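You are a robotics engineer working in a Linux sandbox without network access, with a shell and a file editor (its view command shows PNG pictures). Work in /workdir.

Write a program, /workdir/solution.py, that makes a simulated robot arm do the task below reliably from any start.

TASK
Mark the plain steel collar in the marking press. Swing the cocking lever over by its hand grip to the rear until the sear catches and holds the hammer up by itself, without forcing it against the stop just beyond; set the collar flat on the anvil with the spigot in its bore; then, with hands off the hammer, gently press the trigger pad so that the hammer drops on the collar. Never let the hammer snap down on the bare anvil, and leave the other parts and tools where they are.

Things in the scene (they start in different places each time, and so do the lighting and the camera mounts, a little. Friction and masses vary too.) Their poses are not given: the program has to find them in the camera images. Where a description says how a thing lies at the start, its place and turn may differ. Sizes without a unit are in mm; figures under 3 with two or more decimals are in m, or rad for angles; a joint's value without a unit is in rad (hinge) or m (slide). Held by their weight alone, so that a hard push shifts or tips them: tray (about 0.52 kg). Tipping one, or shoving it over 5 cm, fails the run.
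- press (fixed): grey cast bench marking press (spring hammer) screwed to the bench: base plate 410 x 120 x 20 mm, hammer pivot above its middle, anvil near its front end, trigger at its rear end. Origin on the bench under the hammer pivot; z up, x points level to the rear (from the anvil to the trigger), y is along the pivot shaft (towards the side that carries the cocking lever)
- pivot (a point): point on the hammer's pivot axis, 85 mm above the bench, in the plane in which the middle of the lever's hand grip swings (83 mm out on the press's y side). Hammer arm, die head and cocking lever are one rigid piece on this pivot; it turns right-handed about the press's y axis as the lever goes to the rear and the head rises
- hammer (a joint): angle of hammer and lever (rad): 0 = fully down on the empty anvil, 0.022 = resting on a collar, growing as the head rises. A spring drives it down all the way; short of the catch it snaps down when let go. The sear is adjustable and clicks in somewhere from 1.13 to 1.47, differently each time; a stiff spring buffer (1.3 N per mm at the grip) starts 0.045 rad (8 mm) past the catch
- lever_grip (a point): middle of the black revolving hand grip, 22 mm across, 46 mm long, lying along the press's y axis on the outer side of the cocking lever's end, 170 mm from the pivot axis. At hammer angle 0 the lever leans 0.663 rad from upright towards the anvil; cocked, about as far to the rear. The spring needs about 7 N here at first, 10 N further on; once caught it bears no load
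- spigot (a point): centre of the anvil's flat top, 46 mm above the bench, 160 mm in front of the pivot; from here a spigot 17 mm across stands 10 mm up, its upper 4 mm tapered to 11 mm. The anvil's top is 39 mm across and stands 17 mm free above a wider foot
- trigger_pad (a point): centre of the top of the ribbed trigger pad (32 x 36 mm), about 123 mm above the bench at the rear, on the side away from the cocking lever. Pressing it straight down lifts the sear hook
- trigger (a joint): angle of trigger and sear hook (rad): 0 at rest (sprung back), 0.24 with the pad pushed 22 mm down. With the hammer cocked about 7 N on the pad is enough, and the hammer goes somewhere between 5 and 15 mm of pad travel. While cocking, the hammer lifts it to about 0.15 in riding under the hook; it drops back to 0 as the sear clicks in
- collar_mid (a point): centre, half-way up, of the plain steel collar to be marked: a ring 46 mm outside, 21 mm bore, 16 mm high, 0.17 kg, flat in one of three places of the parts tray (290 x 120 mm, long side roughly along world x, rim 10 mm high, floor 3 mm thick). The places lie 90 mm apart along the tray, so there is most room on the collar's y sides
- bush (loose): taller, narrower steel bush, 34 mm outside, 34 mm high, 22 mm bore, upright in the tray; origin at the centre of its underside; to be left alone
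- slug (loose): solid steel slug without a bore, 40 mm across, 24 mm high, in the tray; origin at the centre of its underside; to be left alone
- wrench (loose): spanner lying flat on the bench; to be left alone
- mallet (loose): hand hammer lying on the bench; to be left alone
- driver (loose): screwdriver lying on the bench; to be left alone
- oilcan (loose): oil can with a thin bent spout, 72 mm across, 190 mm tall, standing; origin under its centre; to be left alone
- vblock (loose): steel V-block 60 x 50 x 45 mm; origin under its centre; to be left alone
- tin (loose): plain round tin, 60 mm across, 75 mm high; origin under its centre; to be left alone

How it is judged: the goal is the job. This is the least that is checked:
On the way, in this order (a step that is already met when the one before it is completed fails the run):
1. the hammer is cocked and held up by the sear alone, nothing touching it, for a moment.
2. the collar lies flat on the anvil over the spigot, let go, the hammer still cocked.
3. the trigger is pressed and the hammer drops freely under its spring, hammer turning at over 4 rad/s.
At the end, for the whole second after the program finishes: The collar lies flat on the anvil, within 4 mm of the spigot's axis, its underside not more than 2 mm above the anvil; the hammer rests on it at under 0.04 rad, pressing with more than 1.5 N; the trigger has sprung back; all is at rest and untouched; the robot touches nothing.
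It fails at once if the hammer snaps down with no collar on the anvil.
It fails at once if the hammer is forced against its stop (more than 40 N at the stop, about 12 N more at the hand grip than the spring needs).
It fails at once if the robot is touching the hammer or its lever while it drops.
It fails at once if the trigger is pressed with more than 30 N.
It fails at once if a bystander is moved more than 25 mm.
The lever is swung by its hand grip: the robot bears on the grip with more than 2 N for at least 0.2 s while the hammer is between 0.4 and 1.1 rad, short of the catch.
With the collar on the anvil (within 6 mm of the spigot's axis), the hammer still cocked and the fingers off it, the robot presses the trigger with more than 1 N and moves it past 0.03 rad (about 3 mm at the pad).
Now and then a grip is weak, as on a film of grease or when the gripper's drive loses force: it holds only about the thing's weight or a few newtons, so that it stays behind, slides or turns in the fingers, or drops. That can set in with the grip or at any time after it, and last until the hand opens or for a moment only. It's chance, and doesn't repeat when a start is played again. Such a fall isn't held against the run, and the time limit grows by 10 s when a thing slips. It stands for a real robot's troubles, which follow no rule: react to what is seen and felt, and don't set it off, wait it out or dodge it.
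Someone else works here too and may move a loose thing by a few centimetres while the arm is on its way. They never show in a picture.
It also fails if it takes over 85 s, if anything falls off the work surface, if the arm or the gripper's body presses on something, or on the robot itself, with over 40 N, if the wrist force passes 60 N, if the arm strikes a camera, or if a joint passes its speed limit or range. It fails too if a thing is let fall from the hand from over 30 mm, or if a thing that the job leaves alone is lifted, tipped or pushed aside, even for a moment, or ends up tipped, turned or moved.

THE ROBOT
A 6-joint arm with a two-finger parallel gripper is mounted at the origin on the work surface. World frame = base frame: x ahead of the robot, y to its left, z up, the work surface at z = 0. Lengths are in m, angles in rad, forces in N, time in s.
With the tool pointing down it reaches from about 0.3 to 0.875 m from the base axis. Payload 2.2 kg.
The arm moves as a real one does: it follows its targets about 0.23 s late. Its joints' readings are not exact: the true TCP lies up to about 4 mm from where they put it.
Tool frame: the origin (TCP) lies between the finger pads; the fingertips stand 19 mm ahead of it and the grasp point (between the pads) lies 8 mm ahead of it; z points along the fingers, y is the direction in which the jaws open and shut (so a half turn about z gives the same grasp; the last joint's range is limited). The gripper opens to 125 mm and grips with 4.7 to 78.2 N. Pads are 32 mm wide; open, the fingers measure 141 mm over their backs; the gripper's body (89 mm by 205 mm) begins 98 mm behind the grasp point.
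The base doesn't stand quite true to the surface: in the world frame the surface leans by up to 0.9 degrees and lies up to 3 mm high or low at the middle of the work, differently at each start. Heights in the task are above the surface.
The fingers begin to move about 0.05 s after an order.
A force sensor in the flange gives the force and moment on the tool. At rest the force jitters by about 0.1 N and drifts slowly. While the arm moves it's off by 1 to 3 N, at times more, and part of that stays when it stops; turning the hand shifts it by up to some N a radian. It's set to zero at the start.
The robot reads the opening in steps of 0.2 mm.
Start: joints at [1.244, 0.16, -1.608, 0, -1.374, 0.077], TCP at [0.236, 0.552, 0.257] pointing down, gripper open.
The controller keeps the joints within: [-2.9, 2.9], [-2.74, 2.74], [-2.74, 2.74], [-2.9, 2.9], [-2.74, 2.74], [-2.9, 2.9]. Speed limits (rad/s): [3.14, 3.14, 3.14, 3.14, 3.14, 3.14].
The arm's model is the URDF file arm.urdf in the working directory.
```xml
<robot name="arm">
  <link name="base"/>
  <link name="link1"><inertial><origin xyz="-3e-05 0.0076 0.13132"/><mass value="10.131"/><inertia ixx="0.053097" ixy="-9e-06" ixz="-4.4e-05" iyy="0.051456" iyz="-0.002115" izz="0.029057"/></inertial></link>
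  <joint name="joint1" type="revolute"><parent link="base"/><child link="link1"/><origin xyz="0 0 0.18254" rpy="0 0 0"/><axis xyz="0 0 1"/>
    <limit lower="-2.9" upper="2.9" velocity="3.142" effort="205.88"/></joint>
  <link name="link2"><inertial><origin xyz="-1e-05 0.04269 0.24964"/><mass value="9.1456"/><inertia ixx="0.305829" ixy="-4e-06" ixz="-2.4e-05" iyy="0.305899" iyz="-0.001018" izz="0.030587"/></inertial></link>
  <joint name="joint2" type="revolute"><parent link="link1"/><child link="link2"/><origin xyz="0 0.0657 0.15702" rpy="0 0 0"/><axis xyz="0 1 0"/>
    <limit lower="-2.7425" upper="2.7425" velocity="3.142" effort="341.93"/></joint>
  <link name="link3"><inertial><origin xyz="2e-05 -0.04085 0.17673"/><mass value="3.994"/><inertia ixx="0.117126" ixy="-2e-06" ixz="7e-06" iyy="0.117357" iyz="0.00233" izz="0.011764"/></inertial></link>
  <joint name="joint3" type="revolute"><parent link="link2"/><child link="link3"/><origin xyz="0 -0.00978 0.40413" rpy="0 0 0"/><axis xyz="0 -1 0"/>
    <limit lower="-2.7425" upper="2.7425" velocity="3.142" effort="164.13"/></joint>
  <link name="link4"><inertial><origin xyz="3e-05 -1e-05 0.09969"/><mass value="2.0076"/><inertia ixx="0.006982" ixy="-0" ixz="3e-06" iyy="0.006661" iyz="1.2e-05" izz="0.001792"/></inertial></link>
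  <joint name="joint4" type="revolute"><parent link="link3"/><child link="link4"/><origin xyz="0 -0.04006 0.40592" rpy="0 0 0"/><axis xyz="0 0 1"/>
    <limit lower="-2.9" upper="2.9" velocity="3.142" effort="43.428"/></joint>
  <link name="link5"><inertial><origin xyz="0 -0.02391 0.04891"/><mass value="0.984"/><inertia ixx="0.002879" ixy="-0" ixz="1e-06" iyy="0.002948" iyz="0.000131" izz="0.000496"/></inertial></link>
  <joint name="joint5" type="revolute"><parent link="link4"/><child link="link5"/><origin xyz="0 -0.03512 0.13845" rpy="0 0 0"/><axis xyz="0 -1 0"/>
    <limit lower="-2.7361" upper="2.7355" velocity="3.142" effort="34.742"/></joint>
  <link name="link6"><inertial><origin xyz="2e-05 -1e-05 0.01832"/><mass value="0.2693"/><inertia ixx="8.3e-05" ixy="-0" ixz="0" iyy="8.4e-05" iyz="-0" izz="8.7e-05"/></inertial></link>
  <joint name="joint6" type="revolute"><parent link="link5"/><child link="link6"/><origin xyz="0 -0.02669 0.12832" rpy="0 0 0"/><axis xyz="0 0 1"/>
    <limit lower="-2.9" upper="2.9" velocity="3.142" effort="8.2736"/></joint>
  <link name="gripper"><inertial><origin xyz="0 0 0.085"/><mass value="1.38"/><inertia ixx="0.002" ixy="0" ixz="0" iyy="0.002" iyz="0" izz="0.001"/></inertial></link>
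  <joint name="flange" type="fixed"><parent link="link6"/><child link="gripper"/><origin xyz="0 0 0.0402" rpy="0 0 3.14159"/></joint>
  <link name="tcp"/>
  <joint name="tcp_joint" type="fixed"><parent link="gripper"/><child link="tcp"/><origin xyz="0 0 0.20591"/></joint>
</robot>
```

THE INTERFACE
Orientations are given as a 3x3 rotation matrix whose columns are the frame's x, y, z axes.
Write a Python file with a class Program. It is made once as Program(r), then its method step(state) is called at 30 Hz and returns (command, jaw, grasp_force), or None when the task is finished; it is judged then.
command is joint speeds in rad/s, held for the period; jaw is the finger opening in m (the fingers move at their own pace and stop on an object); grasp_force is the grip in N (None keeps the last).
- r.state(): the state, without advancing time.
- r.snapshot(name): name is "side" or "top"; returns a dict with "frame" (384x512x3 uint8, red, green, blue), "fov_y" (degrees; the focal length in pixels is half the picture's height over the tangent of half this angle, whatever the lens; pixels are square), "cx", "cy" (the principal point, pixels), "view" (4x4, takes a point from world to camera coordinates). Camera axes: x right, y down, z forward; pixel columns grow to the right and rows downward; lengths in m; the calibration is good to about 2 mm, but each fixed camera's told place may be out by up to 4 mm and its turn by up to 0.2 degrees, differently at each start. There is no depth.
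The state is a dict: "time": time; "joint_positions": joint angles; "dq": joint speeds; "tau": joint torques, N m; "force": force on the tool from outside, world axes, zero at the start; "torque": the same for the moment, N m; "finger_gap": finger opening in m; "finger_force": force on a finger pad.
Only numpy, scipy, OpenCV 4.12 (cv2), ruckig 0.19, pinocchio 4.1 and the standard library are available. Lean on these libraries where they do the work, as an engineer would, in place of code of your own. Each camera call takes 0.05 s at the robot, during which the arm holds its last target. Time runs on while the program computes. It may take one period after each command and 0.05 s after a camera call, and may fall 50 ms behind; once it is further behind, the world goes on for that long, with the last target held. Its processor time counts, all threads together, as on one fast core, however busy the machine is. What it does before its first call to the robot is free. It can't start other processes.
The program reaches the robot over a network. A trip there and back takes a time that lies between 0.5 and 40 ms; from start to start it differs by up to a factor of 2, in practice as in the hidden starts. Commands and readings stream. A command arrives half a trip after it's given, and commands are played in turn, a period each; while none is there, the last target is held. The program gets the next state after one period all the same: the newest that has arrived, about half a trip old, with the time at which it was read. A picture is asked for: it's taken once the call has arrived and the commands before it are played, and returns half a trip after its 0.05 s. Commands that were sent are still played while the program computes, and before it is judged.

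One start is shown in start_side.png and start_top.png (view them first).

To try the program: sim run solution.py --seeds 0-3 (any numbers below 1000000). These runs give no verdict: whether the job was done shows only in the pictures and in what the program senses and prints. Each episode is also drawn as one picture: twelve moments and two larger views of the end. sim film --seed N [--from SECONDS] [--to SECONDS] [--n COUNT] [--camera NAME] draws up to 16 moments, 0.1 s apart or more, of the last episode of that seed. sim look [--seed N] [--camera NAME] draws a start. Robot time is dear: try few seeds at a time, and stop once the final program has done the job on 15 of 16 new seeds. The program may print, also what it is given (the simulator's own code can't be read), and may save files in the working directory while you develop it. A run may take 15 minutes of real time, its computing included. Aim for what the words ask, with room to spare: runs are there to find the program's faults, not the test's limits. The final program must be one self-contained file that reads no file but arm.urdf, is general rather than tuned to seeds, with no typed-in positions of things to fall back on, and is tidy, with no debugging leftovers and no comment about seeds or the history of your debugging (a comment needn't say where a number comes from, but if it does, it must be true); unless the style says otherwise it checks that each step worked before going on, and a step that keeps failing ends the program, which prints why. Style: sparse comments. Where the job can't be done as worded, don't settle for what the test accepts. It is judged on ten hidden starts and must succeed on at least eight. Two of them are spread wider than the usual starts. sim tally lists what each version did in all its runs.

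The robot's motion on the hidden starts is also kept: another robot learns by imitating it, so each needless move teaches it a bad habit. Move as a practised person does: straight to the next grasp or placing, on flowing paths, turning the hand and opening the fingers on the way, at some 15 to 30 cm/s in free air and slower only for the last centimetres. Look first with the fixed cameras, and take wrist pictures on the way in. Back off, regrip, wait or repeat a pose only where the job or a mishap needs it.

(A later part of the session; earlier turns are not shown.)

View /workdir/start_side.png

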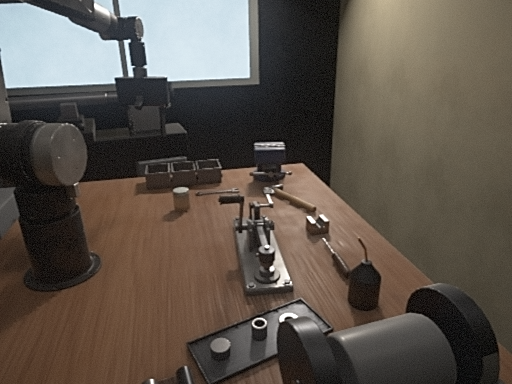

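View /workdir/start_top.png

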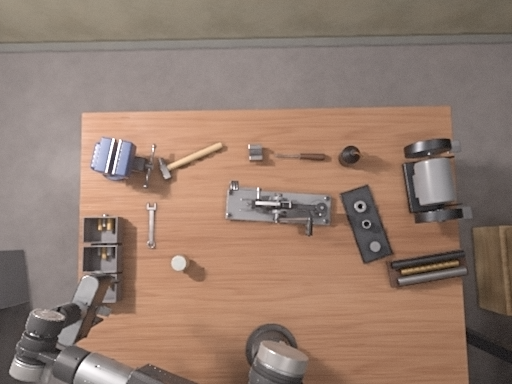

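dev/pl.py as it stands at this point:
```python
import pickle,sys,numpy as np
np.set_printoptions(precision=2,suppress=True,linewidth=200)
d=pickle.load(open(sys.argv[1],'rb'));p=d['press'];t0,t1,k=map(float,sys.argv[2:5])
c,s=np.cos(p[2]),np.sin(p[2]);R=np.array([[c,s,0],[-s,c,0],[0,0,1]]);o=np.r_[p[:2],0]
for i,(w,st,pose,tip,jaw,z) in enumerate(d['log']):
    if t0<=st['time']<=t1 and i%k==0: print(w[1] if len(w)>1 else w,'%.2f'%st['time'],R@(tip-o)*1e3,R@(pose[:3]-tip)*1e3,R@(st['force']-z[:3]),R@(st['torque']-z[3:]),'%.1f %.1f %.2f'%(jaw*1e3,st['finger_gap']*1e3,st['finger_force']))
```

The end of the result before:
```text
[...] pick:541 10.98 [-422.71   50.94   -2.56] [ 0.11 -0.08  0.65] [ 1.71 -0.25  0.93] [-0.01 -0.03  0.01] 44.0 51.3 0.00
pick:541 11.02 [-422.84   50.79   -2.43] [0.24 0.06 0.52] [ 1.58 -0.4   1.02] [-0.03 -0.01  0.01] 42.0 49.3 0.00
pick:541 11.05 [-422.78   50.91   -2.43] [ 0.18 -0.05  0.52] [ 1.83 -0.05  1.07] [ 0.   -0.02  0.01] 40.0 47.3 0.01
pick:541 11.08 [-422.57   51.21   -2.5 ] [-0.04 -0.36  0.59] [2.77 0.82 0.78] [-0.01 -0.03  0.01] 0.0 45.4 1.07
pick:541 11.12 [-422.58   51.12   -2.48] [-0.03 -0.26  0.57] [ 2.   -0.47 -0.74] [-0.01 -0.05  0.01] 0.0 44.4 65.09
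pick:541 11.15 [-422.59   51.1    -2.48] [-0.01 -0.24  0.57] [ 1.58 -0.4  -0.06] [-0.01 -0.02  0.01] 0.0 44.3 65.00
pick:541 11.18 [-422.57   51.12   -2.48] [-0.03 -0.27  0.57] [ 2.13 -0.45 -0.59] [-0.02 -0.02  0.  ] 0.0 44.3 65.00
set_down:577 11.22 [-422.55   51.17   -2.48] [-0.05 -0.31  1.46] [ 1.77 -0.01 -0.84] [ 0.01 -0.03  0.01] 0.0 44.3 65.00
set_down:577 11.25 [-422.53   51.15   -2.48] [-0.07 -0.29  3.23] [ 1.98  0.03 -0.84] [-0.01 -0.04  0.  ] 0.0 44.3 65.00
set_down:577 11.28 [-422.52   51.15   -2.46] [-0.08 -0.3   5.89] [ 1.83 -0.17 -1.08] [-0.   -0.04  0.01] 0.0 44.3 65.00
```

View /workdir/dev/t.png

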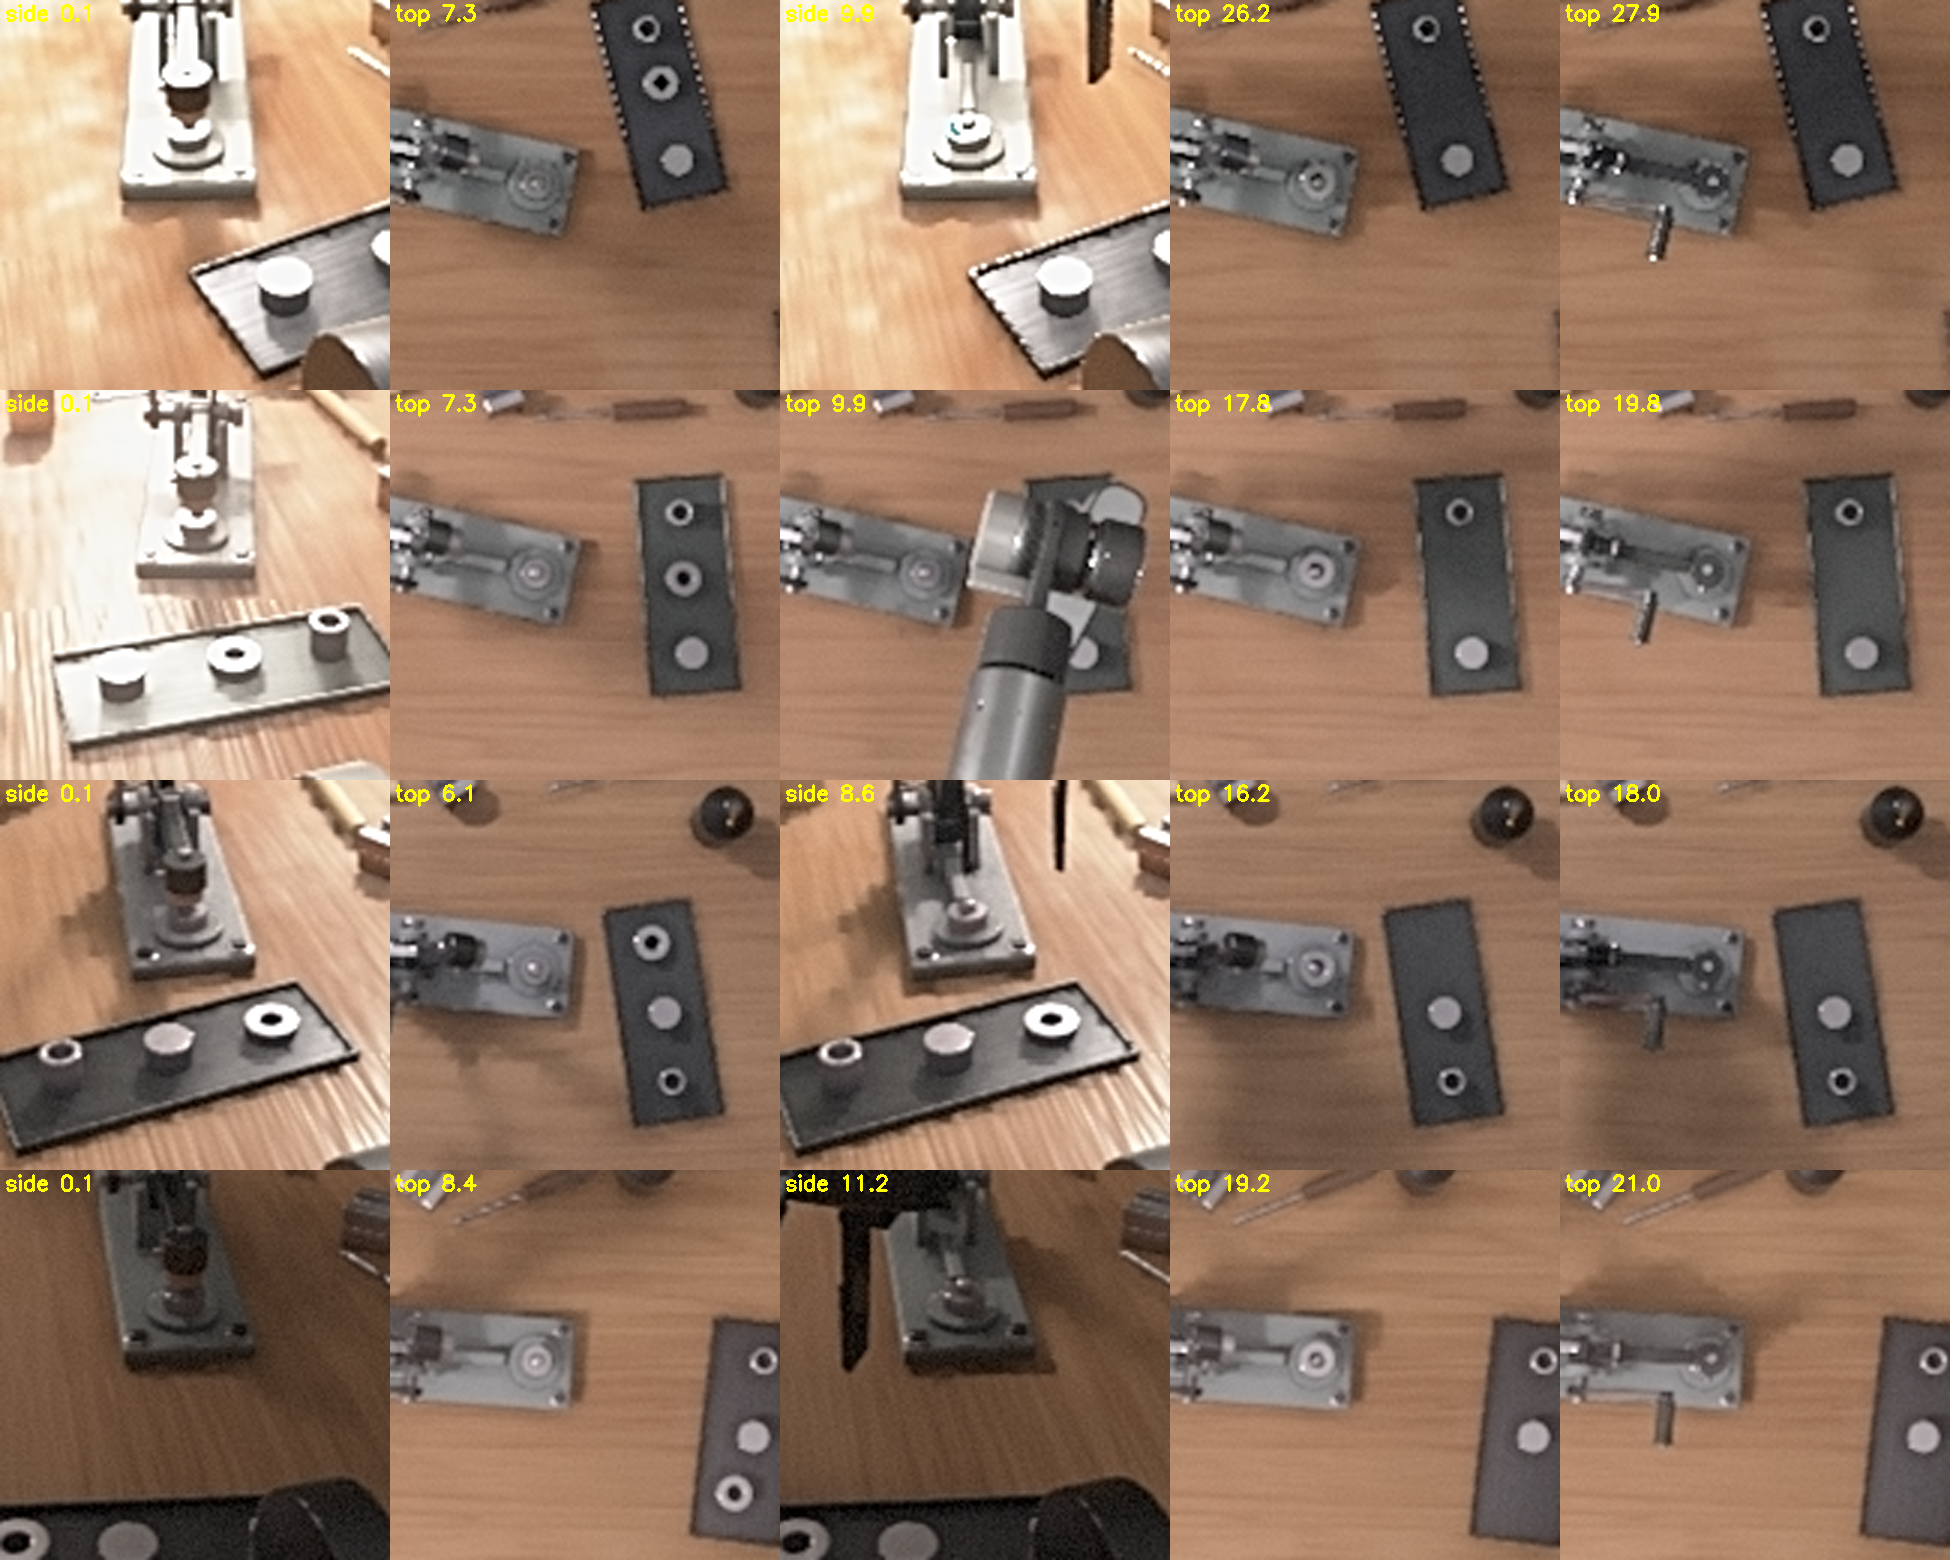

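```bash
cd /workdir; python3 dev/pl.py data/r_30283.pkl 17 24 4; python3 dev/pl.py data/r_30045.pkl 3.2 4.8 2;  python3 dev/pl.py data/r_30045.pkl 7.7 8.9 1; python3 dev/pl.py data/r_30045.pkl 18.5 20.9 2
```

```text
set_down:585 17.06 [-163.18  -13.79   53.16] [ 3.14  2.22 -4.08] [ 0.17 -0.18  0.15] [ 0.   -0.01 -0.01] 0.0 44.3 64.99
set_down:585 17.19 [-161.82  -13.88   52.65] [ 2.84  3.78 -4.82] [-1.32  0.89  7.38] [0.27 0.27 0.01] 0.0 44.3 65.02
set_down:585 17.32 [-161.23  -14.12   52.58] [ 2.92  5.75 -2.22] [-2.24  1.35 16.66] [0.62 0.66 0.04] 0.0 44.3 65.07
set_down:585 17.46 [-160.13  -14.08   52.7 ] [2.03 7.55 0.19] [-1.82 -1.06 11.38] [-0.08  0.46  0.03] 0.0 44.3 65.04
set_down:585 17.59 [-158.85  -11.71   52.81] [0.5  7.02 0.54] [-0.08 -1.45  4.76] [-0.1   0.07  0.  ] 0.0 44.3 65.01
set_down:585 17.73 [-158.28   -7.5    52.79] [-0.77  4.55 -0.92] [-0.1   0.02  1.5 ] [-0.02  0.    0.01] 0.0 44.3 65.00
set_down:585 17.86 [-158.41   -5.28   52.77] [-1.74  3.83 -2.45] [ 0.35 -0.16  3.27] [-0.09  0.01  0.  ] 0.0 44.3 65.00
set_down:585 17.99 [-158.55   -4.17   52.73] [-3.03  3.9  -2.44] [ 0.48 -0.82  8.37] [-0.17 -0.05  0.  ] 0.0 44.3 65.02
set_down:585 18.12 [-159.24   -3.81   52.72] [-4.02  4.36 -0.4 ] [ 1.8  -1.06 11.86] [-0.14 -0.32 -0.01] 0.0 44.3 65.03
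set_down:585 18.26 [-160.7    -2.49   52.72] [-4.37  3.42  1.18] [ 1.46 -1.48  8.78] [-0.17 -0.17  0.  ] 0.0 44.3 65.02
set_down:585 18.39 [-162.43   -0.55   52.74] [-4.51  1.44  0.74] [ 0.53 -0.54  2.65] [-0.08 -0.06  0.01] 0.0 44.3 65.00
set_down:585 18.52 [-164.7     1.31   52.73] [-4.07 -0.79 -1.11] [1.18 0.24 0.11] [ 0.01 -0.02  0.01] 0.0 44.3 64.99
set_down:585 18.66 [-166.93    1.47   52.7 ] [-3.54 -1.71 -3.2 ] [0.53 0.18 1.25] [ 0.02 -0.04  0.01] 0.0 44.3 64.99
set_down:585 18.79 [-168.79    0.79   52.5 ] [-3.19 -2.13 -2.27] [ 2.38  1.48 13.58] [ 0.44 -0.47  0.01] 0.0 44.3 65.03
set_down:585 18.93 [-170.45   -0.8    52.43] [-2.74 -1.96  0.47] [ 2.37  1.88 16.23] [ 0.56 -0.59  0.01] 0.0 44.3 65.04
set_down:585 19.06 [-171.92   -1.97   52.5 ] [-2.17 -2.42  2.72] [ 1.64  1.58 10.05] [ 0.32 -0.38  0.01] 0.0 44.3 65.02
set_down:585 19.19 [-173.23   -2.33   52.64] [-1.4  -3.83  1.77] [0.59 0.25 0.6 ] [-0.03 -0.01  0.01] 0.0 44.3 64.99
set_down:585 19.32 [-174.15   -3.49   53.44] [-0.63 -4.53 -1.37] [0.51 0.56 0.36] [-0.    0.01  0.01] 0.0 44.3 64.99
set_down:585 19.46 [-174.62   -5.84   53.23] [ 0.08 -4.04 -3.55] [ 0.44 -0.06 -0.07] [-0.02  0.    0.  ] 0.0 44.3 64.99
set_down:585 19.59 [-174.85   -7.73   52.42] [ 0.87 -3.92 -3.23] [0.01 2.12 8.07] [ 0.44 -0.1   0.02] 0.0 44.3 65.02
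set_down:585 19.73 [-174.91  -10.74   52.22] [ 1.84 -2.53 -0.6 ] [ 0.01  2.68 15.18] [ 0.81 -0.22  0.02] 0.0 44.3 65.05
set_down:585 19.86 [-174.89  -12.73   52.2 ] [ 3.02 -1.97  1.91] [-0.14  2.28 10.92] [ 0.61 -0.1   0.02] 0.0 44.3 65.04
set_down:585 19.99 [-174.49  -14.32   52.41] [ 4.04 -1.58  1.49] [-0.4   0.4   2.31] [0.08 0.09 0.02] 0.0 44.3 65.00
set_down:585 20.12 [-172.79  -14.57   52.84] [ 3.98 -2.23 -1.2 ] [-0.02  0.51 -0.25] [ 0.02  0.   -0.  ] 0.0 44.3 64.99
set_down:585 20.26 [-170.83  -15.89   52.74] [ 3.79 -1.5  -3.44] [0.08 0.1  0.32] [-0.03 -0.    0.01] 0.0 44.3 64.99
set_down:585 20.39 [-169.28  -16.78   52.3 ] [ 4.08 -0.88 -3.07] [-0.62  1.38  8.79] [0.47 0.2  0.02] 0.0 44.3 65.03
set_down:585 20.52 [-167.72  -18.23   51.99] [ 4.38  0.63 -0.25] [-1.56  1.9  12.59] [0.61 0.37 0.04] 0.0 44.3 65.05
set_down:585 20.66 [-165.9   -18.99   51.94] [4.4  1.75 1.73] [-1.37  0.18  9.82] [0.22 0.42 0.04] 0.0 44.3 65.03
set_down:585 20.79 [-163.73  -19.1    52.2 ] [3.96 2.54 1.82] [-0.17 -0.04  4.51] [0.02 0.18 0.02] 0.0 44.3 65.01
set_down:585 20.93 [-161.54  -17.98   52.97] [ 3.39  2.35 -0.9 ] [0.19 0.54 0.24] [ 0.04 -0.01  0.  ] 0.0 44.3 64.99
set_down:585 21.06 [-159.8   -17.45   53.42] [ 3.07  3.03 -3.57] [ 0.73 -0.15  0.56] [-0.03 -0.    0.01] 0.0 44.3 64.99
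set_down:585 21.19 [-158.67  -16.     52.61] [ 3.14  3.01 -3.56] [-1.11  0.6   7.02] [0.2  0.34 0.02] 0.0 44.3 65.02
set_down:585 21.32 [-157.69  -16.24   52.54] [ 3.14  4.83 -1.28] [-1.83  0.5  13.5 ] [0.34 0.61 0.04] 0.0 44.3 65.05
set_down:585 21.46 [-156.25  -15.9    52.67] [2.4  6.22 0.78] [-1.31 -1.25  9.55] [-0.14  0.35  0.03] 0.0 44.3 65.03
set_down:585 21.59 [-154.84  -13.56   52.81] [1.43 5.69 0.51] [-0.67 -0.49  3.63] [-0.09  0.07  0.01] 0.0 44.3 65.00
set_down:585 21.73 [-153.91   -9.95   52.8 ] [ 0.66  3.94 -0.89] [ 0.02 -0.09  2.08] [-0.02  0.04 -0.  ] 0.0 44.3 65.00
set_down:585 21.86 [-153.57   -8.04   52.79] [ 0.17  3.89 -2.28] [-0.21 -0.94  3.56] [-0.09  0.04  0.  ] 0.0 44.3 65.00
set_down:585 21.99 [-153.52   -6.96   52.77] [-0.29  4.63 -2.13] [-0.14 -1.51  8.07] [-0.16  0.03  0.  ] 0.0 44.3 65.02
set_down:585 22.12 [-153.59   -6.49   52.78] [-0.88  5.9  -0.53] [ 0.15 -2.02 10.58] [-0.3   0.04  0.01] 0.0 44.3 65.03
set_down:585 22.26 [-153.67   -4.33   52.8 ] [-1.75  5.35  0.75] [-0.28 -1.49  8.03] [-0.23  0.06  0.01] 0.0 44.3 65.02
set_down:585 22.39 [-153.68   -1.83   52.83] [-2.88  4.32  0.51] [-0.09 -1.57  3.94] [-0.15  0.03  0.01] 0.0 44.3 65.00
set_down:585 22.52 [-154.67    1.15   52.81] [-3.24  2.63 -0.76] [ 0.24 -0.3   2.23] [-0.04 -0.02  0.  ] 0.0 44.3 65.00
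set_down:585 22.66 [-156.25    2.69   52.71] [-3.18  2.16 -2.01] [ 0.32 -0.42  3.04] [-0.06 -0.05  0.01] 0.0 44.3 65.00
set_down:585 22.79 [-157.96    5.02   51.27] [-3.12  0.69 -2.19] [-0.25  0.6   0.55] [0.01 0.   0.  ] 0.0 44.3 64.99
set_down:585 22.93 [-159.64    5.84   49.87] [ 1.24 -0.08 -3.13] [ 0.01 -0.01  0.23] [-0.02  0.03  0.01] 0.0 44.3 64.99
set_down:585 23.06 [-159.59    5.66   48.91] [ 1.19  0.11 -4.41] [0.26 0.55 0.79] [ 0.07 -0.01  0.01] 0.0 44.3 64.99
set_down:585 23.19 [-159.58    5.95   46.95] [ 1.18 -0.14 -4.37] [-0.03  0.72  0.64] [ 0.2   0.02 -0.01] 0.0 44.3 64.99
set_down:585 23.32 [-159.21    6.04   44.59] [ 0.79 -0.09 -4.14] [0.14 1.32 0.61] [ 0.28  0.06 -0.01] 0.0 44.3 64.99
set_down:585 23.46 [-159.05    6.05   42.91] [ 0.41  0.42 -4.19] [-0.8   3.02  4.22] [ 0.77  0.26 -0.02] 0.0 44.3 65.00
set_down:593 23.59 [-159.11    6.03   42.82] [0.03 0.01 0.02] [-0.14  7.01 18.17] [ 1.59  0.09 -0.03] 68.0 44.6 18.49
go_to_trigger:667 23.73 [-158.86    4.97   41.11] [-0.22  1.08 10.63] [-0.22  0.75  1.89] [ 0.05  0.04 -0.01] 68.0 64.8 0.00
go_to_trigger:667 23.86 [-158.89    7.59   42.9 ] [-0.27 -3.18 31.87] [ 0.04 -0.13  0.55] [0.02 0.01 0.01] 68.0 67.8 0.00
go_to_trigger:667 23.99 [-158.87    7.57   55.38] [ -0.77 -12.82  52.81] [-0.49  1.07 -0.14] [0.02 0.01 0.  ] 68.0 68.0 0.00
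cock:410 3.23 [-92.01  90.98 253.19] [ -5.62  -0.98 -42.44] [-3.55 -3.84  1.41] [-0.15  0.2   0.17] 66.0 66.0 0.00
cock:410 3.30 [-94.94  90.88 241.01] [ -2.7   -0.88 -34.79] [-4.69 -2.67 -0.27] [-0.08  0.21  0.17] 66.0 66.0 0.00
cock:410 3.37 [-96.46  90.66 230.43] [ -1.17  -0.66 -25.8 ] [-3.48 -2.36  0.45] [-0.09  0.18  0.17] 66.0 66.0 0.00
cock:410 3.43 [-97.15  90.44 221.65] [ -0.48  -0.44 -17.66] [-3.76 -2.69  0.33] [-0.1   0.14  0.16] 66.0 66.0 0.00
cock:411 3.50 [-97.4   90.4  214.91] [ -0.23  -0.4  -10.93] [-4.06 -3.23 -0.6 ] [-0.09  0.16  0.17] 66.0 66.0 0.00
cock:418 3.57 [-97.48  90.2  210.59] [-0.15 -0.2  -6.61] [-0.42  0.28  0.15] [-0.   -0.01 -0.  ] 60.0 66.0 0.00
cock:418 3.63 [-97.51  89.83 208.13] [-0.13  0.17 -4.14] [-0.12  0.39  1.  ] [-0.01 -0.02  0.  ] 54.0 64.0 0.00
cock:418 3.70 [-97.52  89.54 206.75] [-0.11  0.46 -2.77] [0.37 0.38 0.73] [-0.   -0.02 -0.01] 48.0 59.0 0.00
cock:418 3.77 [-97.56  89.4  205.93] [-0.07  0.6  -1.95] [0.   0.48 1.33] [ 0.01 -0.01 -0.01] 42.0 53.1 0.00
cock:418 3.83 [-97.6   89.39 205.37] [-0.03  0.61 -1.39] [0.19 0.35 0.97] [-0.   -0.02 -0.  ] 36.0 47.3 0.00
cock:418 3.90 [-97.66  89.44 204.98] [ 0.02  0.56 -0.99] [0.29 0.24 0.99] [-0.   -0.02 -0.02] 30.0 41.2 0.00
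cock:418 3.97 [-97.7   89.51 204.69] [ 2.07  0.49 -0.71] [0.59 0.26 0.96] [-0.   -0.04 -0.  ] 30.0 35.2 0.00
cock:418 4.03 [-97.74  89.58 204.49] [ 4.11  0.42 -0.51] [0.02 0.19 0.86] [ 0.   -0.02 -0.  ] 30.0 31.2 0.00
cock:418 4.10 [-97.73  89.65 204.36] [ 6.09  0.35 -0.37] [0.15 0.19 0.79] [-0.   -0.02 -0.  ] 30.0 30.4 0.00
cock:418 4.17 [-97.28  89.74 204.24] [ 7.65  0.26 -0.25] [-0.    0.22  0.83] [-0.    0.02 -0.  ] 30.0 30.1 0.00
cock:439 4.23 [-96.09  89.8  204.12] [8.1  0.2  0.48] [-1.37 -0.24  0.95] [-0.04  0.44 -0.05] 30.0 30.1 1.03
cock:439 4.30 [-96.02  89.81 204.17] [11.23  0.19  3.51] [-6.44  0.17  1.13] [-0.02  1.66 -0.05] 30.0 30.1 3.37
cock:439 4.37 [-95.99  89.83 204.29] [16.97  0.17  8.94] [-10.6    0.1    0.69] [ 0.02  2.7  -0.08] 30.0 30.1 5.47
cock:439 4.43 [-95.19  89.83 204.5 ] [25.38  0.17 14.91] [-12.46   0.08   1.12] [-0.01  3.07 -0.08] 30.0 30.1 6.06
cock:439 4.50 [-92.25  89.85 205.52] [33.18  0.15 19.24] [-13.03  -2.01  -0.24] [-0.52  2.95 -0.03] 30.0 30.1 5.92
cock:439 4.57 [-87.75  89.78 208.98] [39.77  0.22 20.36] [-13.22  -1.99   0.72] [-0.49  3.04 -0.03] 30.0 30.1 6.00
cock:439 4.63 [-80.87  89.69 213.76] [44.28  0.31 19.35] [-12.53  -0.69   1.24] [-0.37  2.95 -0.05] 30.0 30.1 5.91
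cock:439 4.70 [-72.27  89.6  218.7 ] [47.3   0.4  17.38] [-12.42  -0.56   2.08] [-0.28  2.91 -0.05] 30.0 30.1 5.84
cock:439 4.77 [-62.44  89.52 223.34] [49.27  0.48 14.89] [-12.76  -1.28   1.74] [-0.23  2.84 -0.04] 30.0 30.1 5.72
cock:439 7.70 [129.57  90.09 181.64] [14.25 -0.09 -5.25] [-15.57  -3.37  -0.2 ] [-0.78  3.79 -0.06] 30.0 30.2 7.79
cock:439 7.73 [130.39  90.09 180.83] [14.12 -0.09 -5.29] [-15.66  -3.17  -0.11] [-0.71  3.73 -0.06] 30.0 30.2 7.77
cock:439 7.77 [131.15  90.1  180.04] [14.04 -0.1  -5.38] [-15.54  -2.99   0.1 ] [-0.7   3.71 -0.06] 30.0 30.2 7.72
cock:439 7.80 [131.83  90.11 179.23] [14.03 -0.11 -5.43] [-15.61  -2.47  -0.03] [-0.66  3.71 -0.06] 30.0 30.2 7.69
cock:439 7.83 [132.51  90.12 178.4 ] [14.02 -0.12 -5.47] [-15.45  -2.79  -0.14] [-0.66  3.72 -0.07] 30.0 30.2 7.66
cock:439 7.87 [133.24  90.13 177.58] [13.95 -0.13 -5.53] [-15.5   -2.41   0.7 ] [-0.63  3.7  -0.07] 30.0 30.2 7.63
cock:439 7.90 [133.95  90.14 176.76] [13.9  -0.14 -5.59] [-15.5   -2.34   0.43] [-0.62  3.73 -0.07] 30.0 30.2 7.76
cock:439 7.93 [134.27  90.17 175.95] [14.23 -0.17 -5.67] [-17.28  -2.73   1.25] [-0.68  4.11 -0.07] 30.0 30.2 8.46
cock:439 7.97 [134.47  90.19 175.19] [14.67 -0.19 -5.8 ] [-18.18  -2.56   1.8 ] [-0.62  4.26 -0.07] 30.0 30.2 8.85
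cock:439 8.00 [134.79  90.2  174.42] [15.   -0.2  -5.92] [-18.77  -2.67   1.64] [-0.63  4.43 -0.05] 30.0 30.2 9.28
cock:439 8.03 [135.17  90.22 173.57] [15.05 -0.22 -5.66] [-19.38  -2.5    1.4 ] [-0.66  4.56 -0.06] 30.0 30.2 9.65
cock:445 8.07 [135.42  90.24 172.69] [0. 0. 0.] [-20.52  -2.34   1.27] [-0.67  4.76 -0.07] 40.0 30.2 10.05
cock:445 8.10 [135.64  90.26 171.78] [-0.22 -0.02  0.91] [-21.33  -2.33   1.84] [-0.7   4.94 -0.07] 43.0 30.2 10.42
cock:445 8.13 [136.02  90.28 170.86] [-0.6  -0.04  1.83] [-20.88  -2.49   1.9 ] [-0.69  4.92 -0.04] 46.0 30.6 10.47
cock:445 8.17 [137.36  90.29 169.95] [-1.94 -0.05  2.74] [-15.44  -2.45   1.43] [-0.56  3.87 -0.05] 49.0 34.9 8.65
cock:445 8.20 [138.27  90.33 169.4 ] [-2.84 -0.09  3.29] [-12.1   -2.31   0.7 ] [-0.6   2.88 -0.01] 52.0 39.4 6.43
cock:445 8.23 [138.31  90.33 169.44] [-2.89 -0.08  3.25] [-9.87 -2.37  0.85] [-0.54  2.42 -0.01] 55.0 43.3 5.55
cock:445 8.27 [136.95  90.31 169.86] [-1.53 -0.07  2.83] [-11.11  -1.87   1.29] [-0.41  2.63 -0.04] 58.0 46.6 5.89
pick:522 8.30 [137.2   90.25 170.04] [-1.8  -0.01  3.53] [-4.18  0.41 -0.26] [-0.01  0.35 -0.01] 66.0 49.8 0.00
pick:522 8.45 [137.96  90.12 171.66] [-2.59  0.12  3.7 ] [ 0.52 -0.13  1.03] [-0.03 -0.02 -0.01] 68.0 57.6 0.00
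pick:522 8.48 [137.68  90.25 171.82] [-2.41 -0.    6.2 ] [0.45 0.46 1.15] [ 0.03 -0.02 -0.01] 68.0 58.1 0.00
pick:522 8.52 [137.37  90.09 171.99] [-2.33  0.15  9.57] [0.68 0.25 1.05] [ 0.   -0.02 -0.01] 68.0 62.0 0.00
pick:522 8.55 [137.11  89.92 172.18] [-2.54  0.33 13.8 ] [0.12 0.02 0.91] [-0.03 -0.01 -0.  ] 68.0 65.0 0.00
pick:522 8.58 [136.92  89.98 172.49] [-3.24  0.26 18.75] [ 0.87 -0.27  0.93] [-0.04 -0.05 -0.01] 68.0 66.5 0.00
pick:522 8.62 [136.49  90.4  172.99] [-4.37 -0.17 24.28] [ 0.81 -0.32  0.8 ] [-0.04 -0.07 -0.01] 68.0 67.3 0.00
pick:522 8.65 [135.81  91.18 173.7 ] [-6.22 -0.94 30.2 ] [ 0.63 -0.33  0.65] [-0.03 -0.03 -0.02] 68.0 67.6 0.00
pick:522 8.68 [135.1   92.05 174.95] [-9.33 -1.81 35.7 ] [0.32 0.61 0.03] [ 0.03 -0.02 -0.01] 68.0 67.8 0.00
pick:522 8.72 [134.53  92.47 177.2 ] [-13.45  -2.24  39.08] [0.19 0.59 0.  ] [ 0.03 -0.03 -0.  ] 68.0 68.0 0.00
pick:522 8.75 [134.03  92.38 180.59] [-18.61  -2.15  40.38] [ 0.5   0.72 -0.12] [ 0.01 -0.06 -0.  ] 68.0 68.0 0.00
pick:522 8.78 [133.41  91.96 184.99] [-24.55  -1.74  39.69] [ 1.31 -0.25  0.44] [ 0.   -0.1  -0.01] 68.0 68.0 0.00
pick:522 8.82 [132.39  91.4  190.13] [-31.37  -1.19  37.34] [0.73 0.55 0.12] [-0.01 -0.12 -0.01] 68.0 68.0 0.00
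pick:522 8.85 [130.74  90.79 195.75] [-38.54  -0.58  33.45] [1.1  0.59 1.16] [-0.   -0.12 -0.01] 68.0 68.0 0.00
pick:522 8.88 [128.31  90.14 201.51] [-45.08   0.05  28.35] [1.92 0.8  1.13] [-0.01 -0.15 -0.01] 68.0 68.0 0.00
go_to_trigger:667 18.55 [ 78.02 -62.12 205.07] [68.2   3.19 -3.09] [-0.16 -2.31  0.95] [-0.06  0.03  0.02] 0.0 0.5 0.00
go_to_trigger:667 18.62 [ 95.38 -61.61 204.96] [64.68  3.1  -8.51] [-0.7  -2.74  1.39] [-0.05  0.02  0.01] 0.0 0.5 0.00
go_to_trigger:667 18.68 [112.76 -61.26 204.68] [ 57.36   3.04 -17.43] [-1.77 -2.43  3.2 ] [-0.07  0.01  0.05] 0.0 0.5 0.00
go_to_trigger:667 18.75 [129.5  -60.62 203.4 ] [ 47.01   2.6  -29.01] [ 0.33 -2.84  3.12] [-0.09 -0.04  0.04] 0.0 0.5 0.00
go_to_trigger:667 18.82 [144.44 -59.88 199.73] [ 34.49   1.93 -37.84] [ 0.74 -2.52  4.74] [-0.04 -0.06  0.04] 0.0 0.5 0.00
go_to_trigger:667 18.88 [156.98 -59.67 193.02] [ 22.33   1.73 -41.23] [ 0.35 -1.18  3.48] [-0.08 -0.09  0.04] 0.0 0.5 0.00
go_to_trigger:667 18.95 [166.28 -59.23 183.66] [ 13.03   1.29 -39.32] [ 0.64 -1.17  2.38] [-0.01 -0.07  0.04] 0.0 0.5 0.00
go_to_trigger:667 19.02 [172.39 -59.61 173.81] [  6.92   1.67 -34.22] [ 0.49 -1.6   2.92] [-0.09 -0.06  0.05] 0.0 0.5 0.00
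go_to_trigger:667 19.08 [175.55 -59.29 163.48] [  3.76   1.35 -25.88] [ 0.04 -1.42  3.02] [-0.1  -0.04  0.06] 0.0 0.5 0.00
fire:681 19.21 [176.96 -57.87 147.52] [  2.35  -0.07 -11.58] [-0.68 -1.09  0.92] [-0.08  0.03  0.06] 0.0 0.5 0.00
fire:681 19.27 [177.39 -57.92 143.1 ] [ 1.92 -0.02 -8.83] [-1.14 -2.22  1.1 ] [-0.08  0.04  0.05] 0.0 0.5 0.00
fire:681 19.34 [177.97 -58.53 140.86] [ 1.34  0.59 -8.26] [-0.88 -2.61  2.01] [-0.09  0.04  0.05] 0.0 0.5 0.00
fire:681 19.41 [178.5  -59.04 139.18] [ 0.81  1.1  -8.25] [-0.88 -2.52  3.07] [-0.1   0.04  0.05] 0.0 0.5 0.00
fire:681 19.48 [178.73 -59.07 137.26] [ 0.57  1.12 -7.99] [-1.02 -2.37  2.61] [-0.09  0.04  0.05] 0.0 0.5 0.00
fire:681 19.54 [178.91 -58.82 135.17] [ 0.4   0.87 -7.57] [-1.11 -2.47  2.55] [-0.08  0.04  0.05] 0.0 0.5 0.00
fire:681 19.61 [179.02 -58.61 133.15] [ 0.29  0.67 -7.22] [-1.4  -2.72  2.75] [-0.08  0.04  0.06] 0.0 0.5 0.00
fire:681 19.68 [179.08 -58.5  131.25] [ 0.23  0.56 -6.99] [-0.67 -2.68  2.78] [-0.09  0.04  0.06] 0.0 0.5 0.00
fire:681 19.74 [179.15 -58.43 129.43] [ 0.16  0.48 -6.83] [-1.06 -2.53  2.74] [-0.09  0.05  0.06] 0.0 0.5 0.00
fire:681 19.81 [179.19 -58.37 127.66] [ 0.12  0.43 -6.73] [-0.93 -2.67  2.36] [-0.09  0.05  0.05] 0.0 0.5 0.00
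fire:681 19.88 [179.22 -58.32 125.91] [ 0.09  0.38 -6.65] [-0.69 -2.99  2.21] [-0.08  0.04  0.05] 0.0 0.5 0.00
fire:681 19.94 [179.24 -58.29 124.2 ] [ 0.07  0.35 -6.6 ] [-0.67 -2.29  2.21] [-0.08  0.05  0.05] 0.0 0.5 0.00
fire:691 20.01 [179.23 -58.3  122.6 ] [ 0.08  0.36 -6.67] [0.22 0.66 5.58] [ 0.15 -0.11 -0.01] 0.0 0.5 3.31
fire:691 20.07 [179.26 -58.33 122.4 ] [ 0.05  0.39 -8.13] [-0.21  2.68  7.86] [ 0.67  0.2  -0.02] 0.0 0.5 3.48
fire:691 20.14 [179.4  -58.32 120.85] [-0.09  0.38 -8.25] [0.35 2.16 7.48] [ 0.61  0.07 -0.02] 0.0 0.5 3.44
fire:691 20.21 [179.53 -58.31 119.01] [-0.23  0.37 -8.07] [0.24 2.46 7.22] [ 0.59  0.02 -0.03] 0.0 0.5 3.24
fire:694 20.27 [179.69 -58.34 117.06] [-0.01  0.01  0.89] [-0.05  2.43  1.52] [ 0.26 -0.03 -0.02] 0.0 0.5 0.26
fire:694 20.34 [179.44 -58.38 114.09] [0.18 0.11 8.31] [0.87 0.86 2.19] [-0.03 -0.03 -0.  ] 0.0 0.5 2.27
fire:694 20.41 [179.31 -58.27 113.26] [ 0.22  0.1  17.14] [-0.28 -0.17  1.12] [-0.08  0.09  0.01] 0.0 0.5 0.97
fire:694 20.48 [179.28 -58.23 114.39] [ 0.15  0.17 24.5 ] [ 0.63 -1.01  1.78] [-0.3  -0.04  0.01] 0.0 0.5 1.26
fire:694 20.54 [179.16 -58.09 117.67] [ 0.2   0.09 26.97] [ 0.02 -1.51  1.  ] [-0.54 -0.1   0.03] 0.0 0.5 1.10
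fire:694 20.61 [178.86 -57.68 124.31] [ 0.46 -0.28 23.09] [-0.74  0.71  0.08] [-0.07  0.03  0.  ] 0.0 0.5 0.00
fire:694 20.68 [179.14 -57.09 131.27] [ 0.17 -0.86 17.05] [ 0.81  1.68 -1.1 ] [ 0.08 -0.11  0.  ] 0.0 0.5 0.00
fire:695 20.74 [179.3  -58.   137.97] [ 0.    0.06 10.63] [-0.39  0.15  0.42] [ 0.01 -0.02 -0.01] 0.0 0.5 0.00
fire:695 20.81 [179.67 -58.65 142.93] [-0.36  0.71  5.67] [-0.04  0.5   0.5 ] [-0.01 -0.04  0.  ] 0.0 0.5 0.00
fire:695 20.88 [179.7  -58.45 145.52] [-0.4   0.5   3.08] [-0.2   0.59  0.42] [ 0.01 -0.03  0.  ] 0.0 0.5 0.00
```

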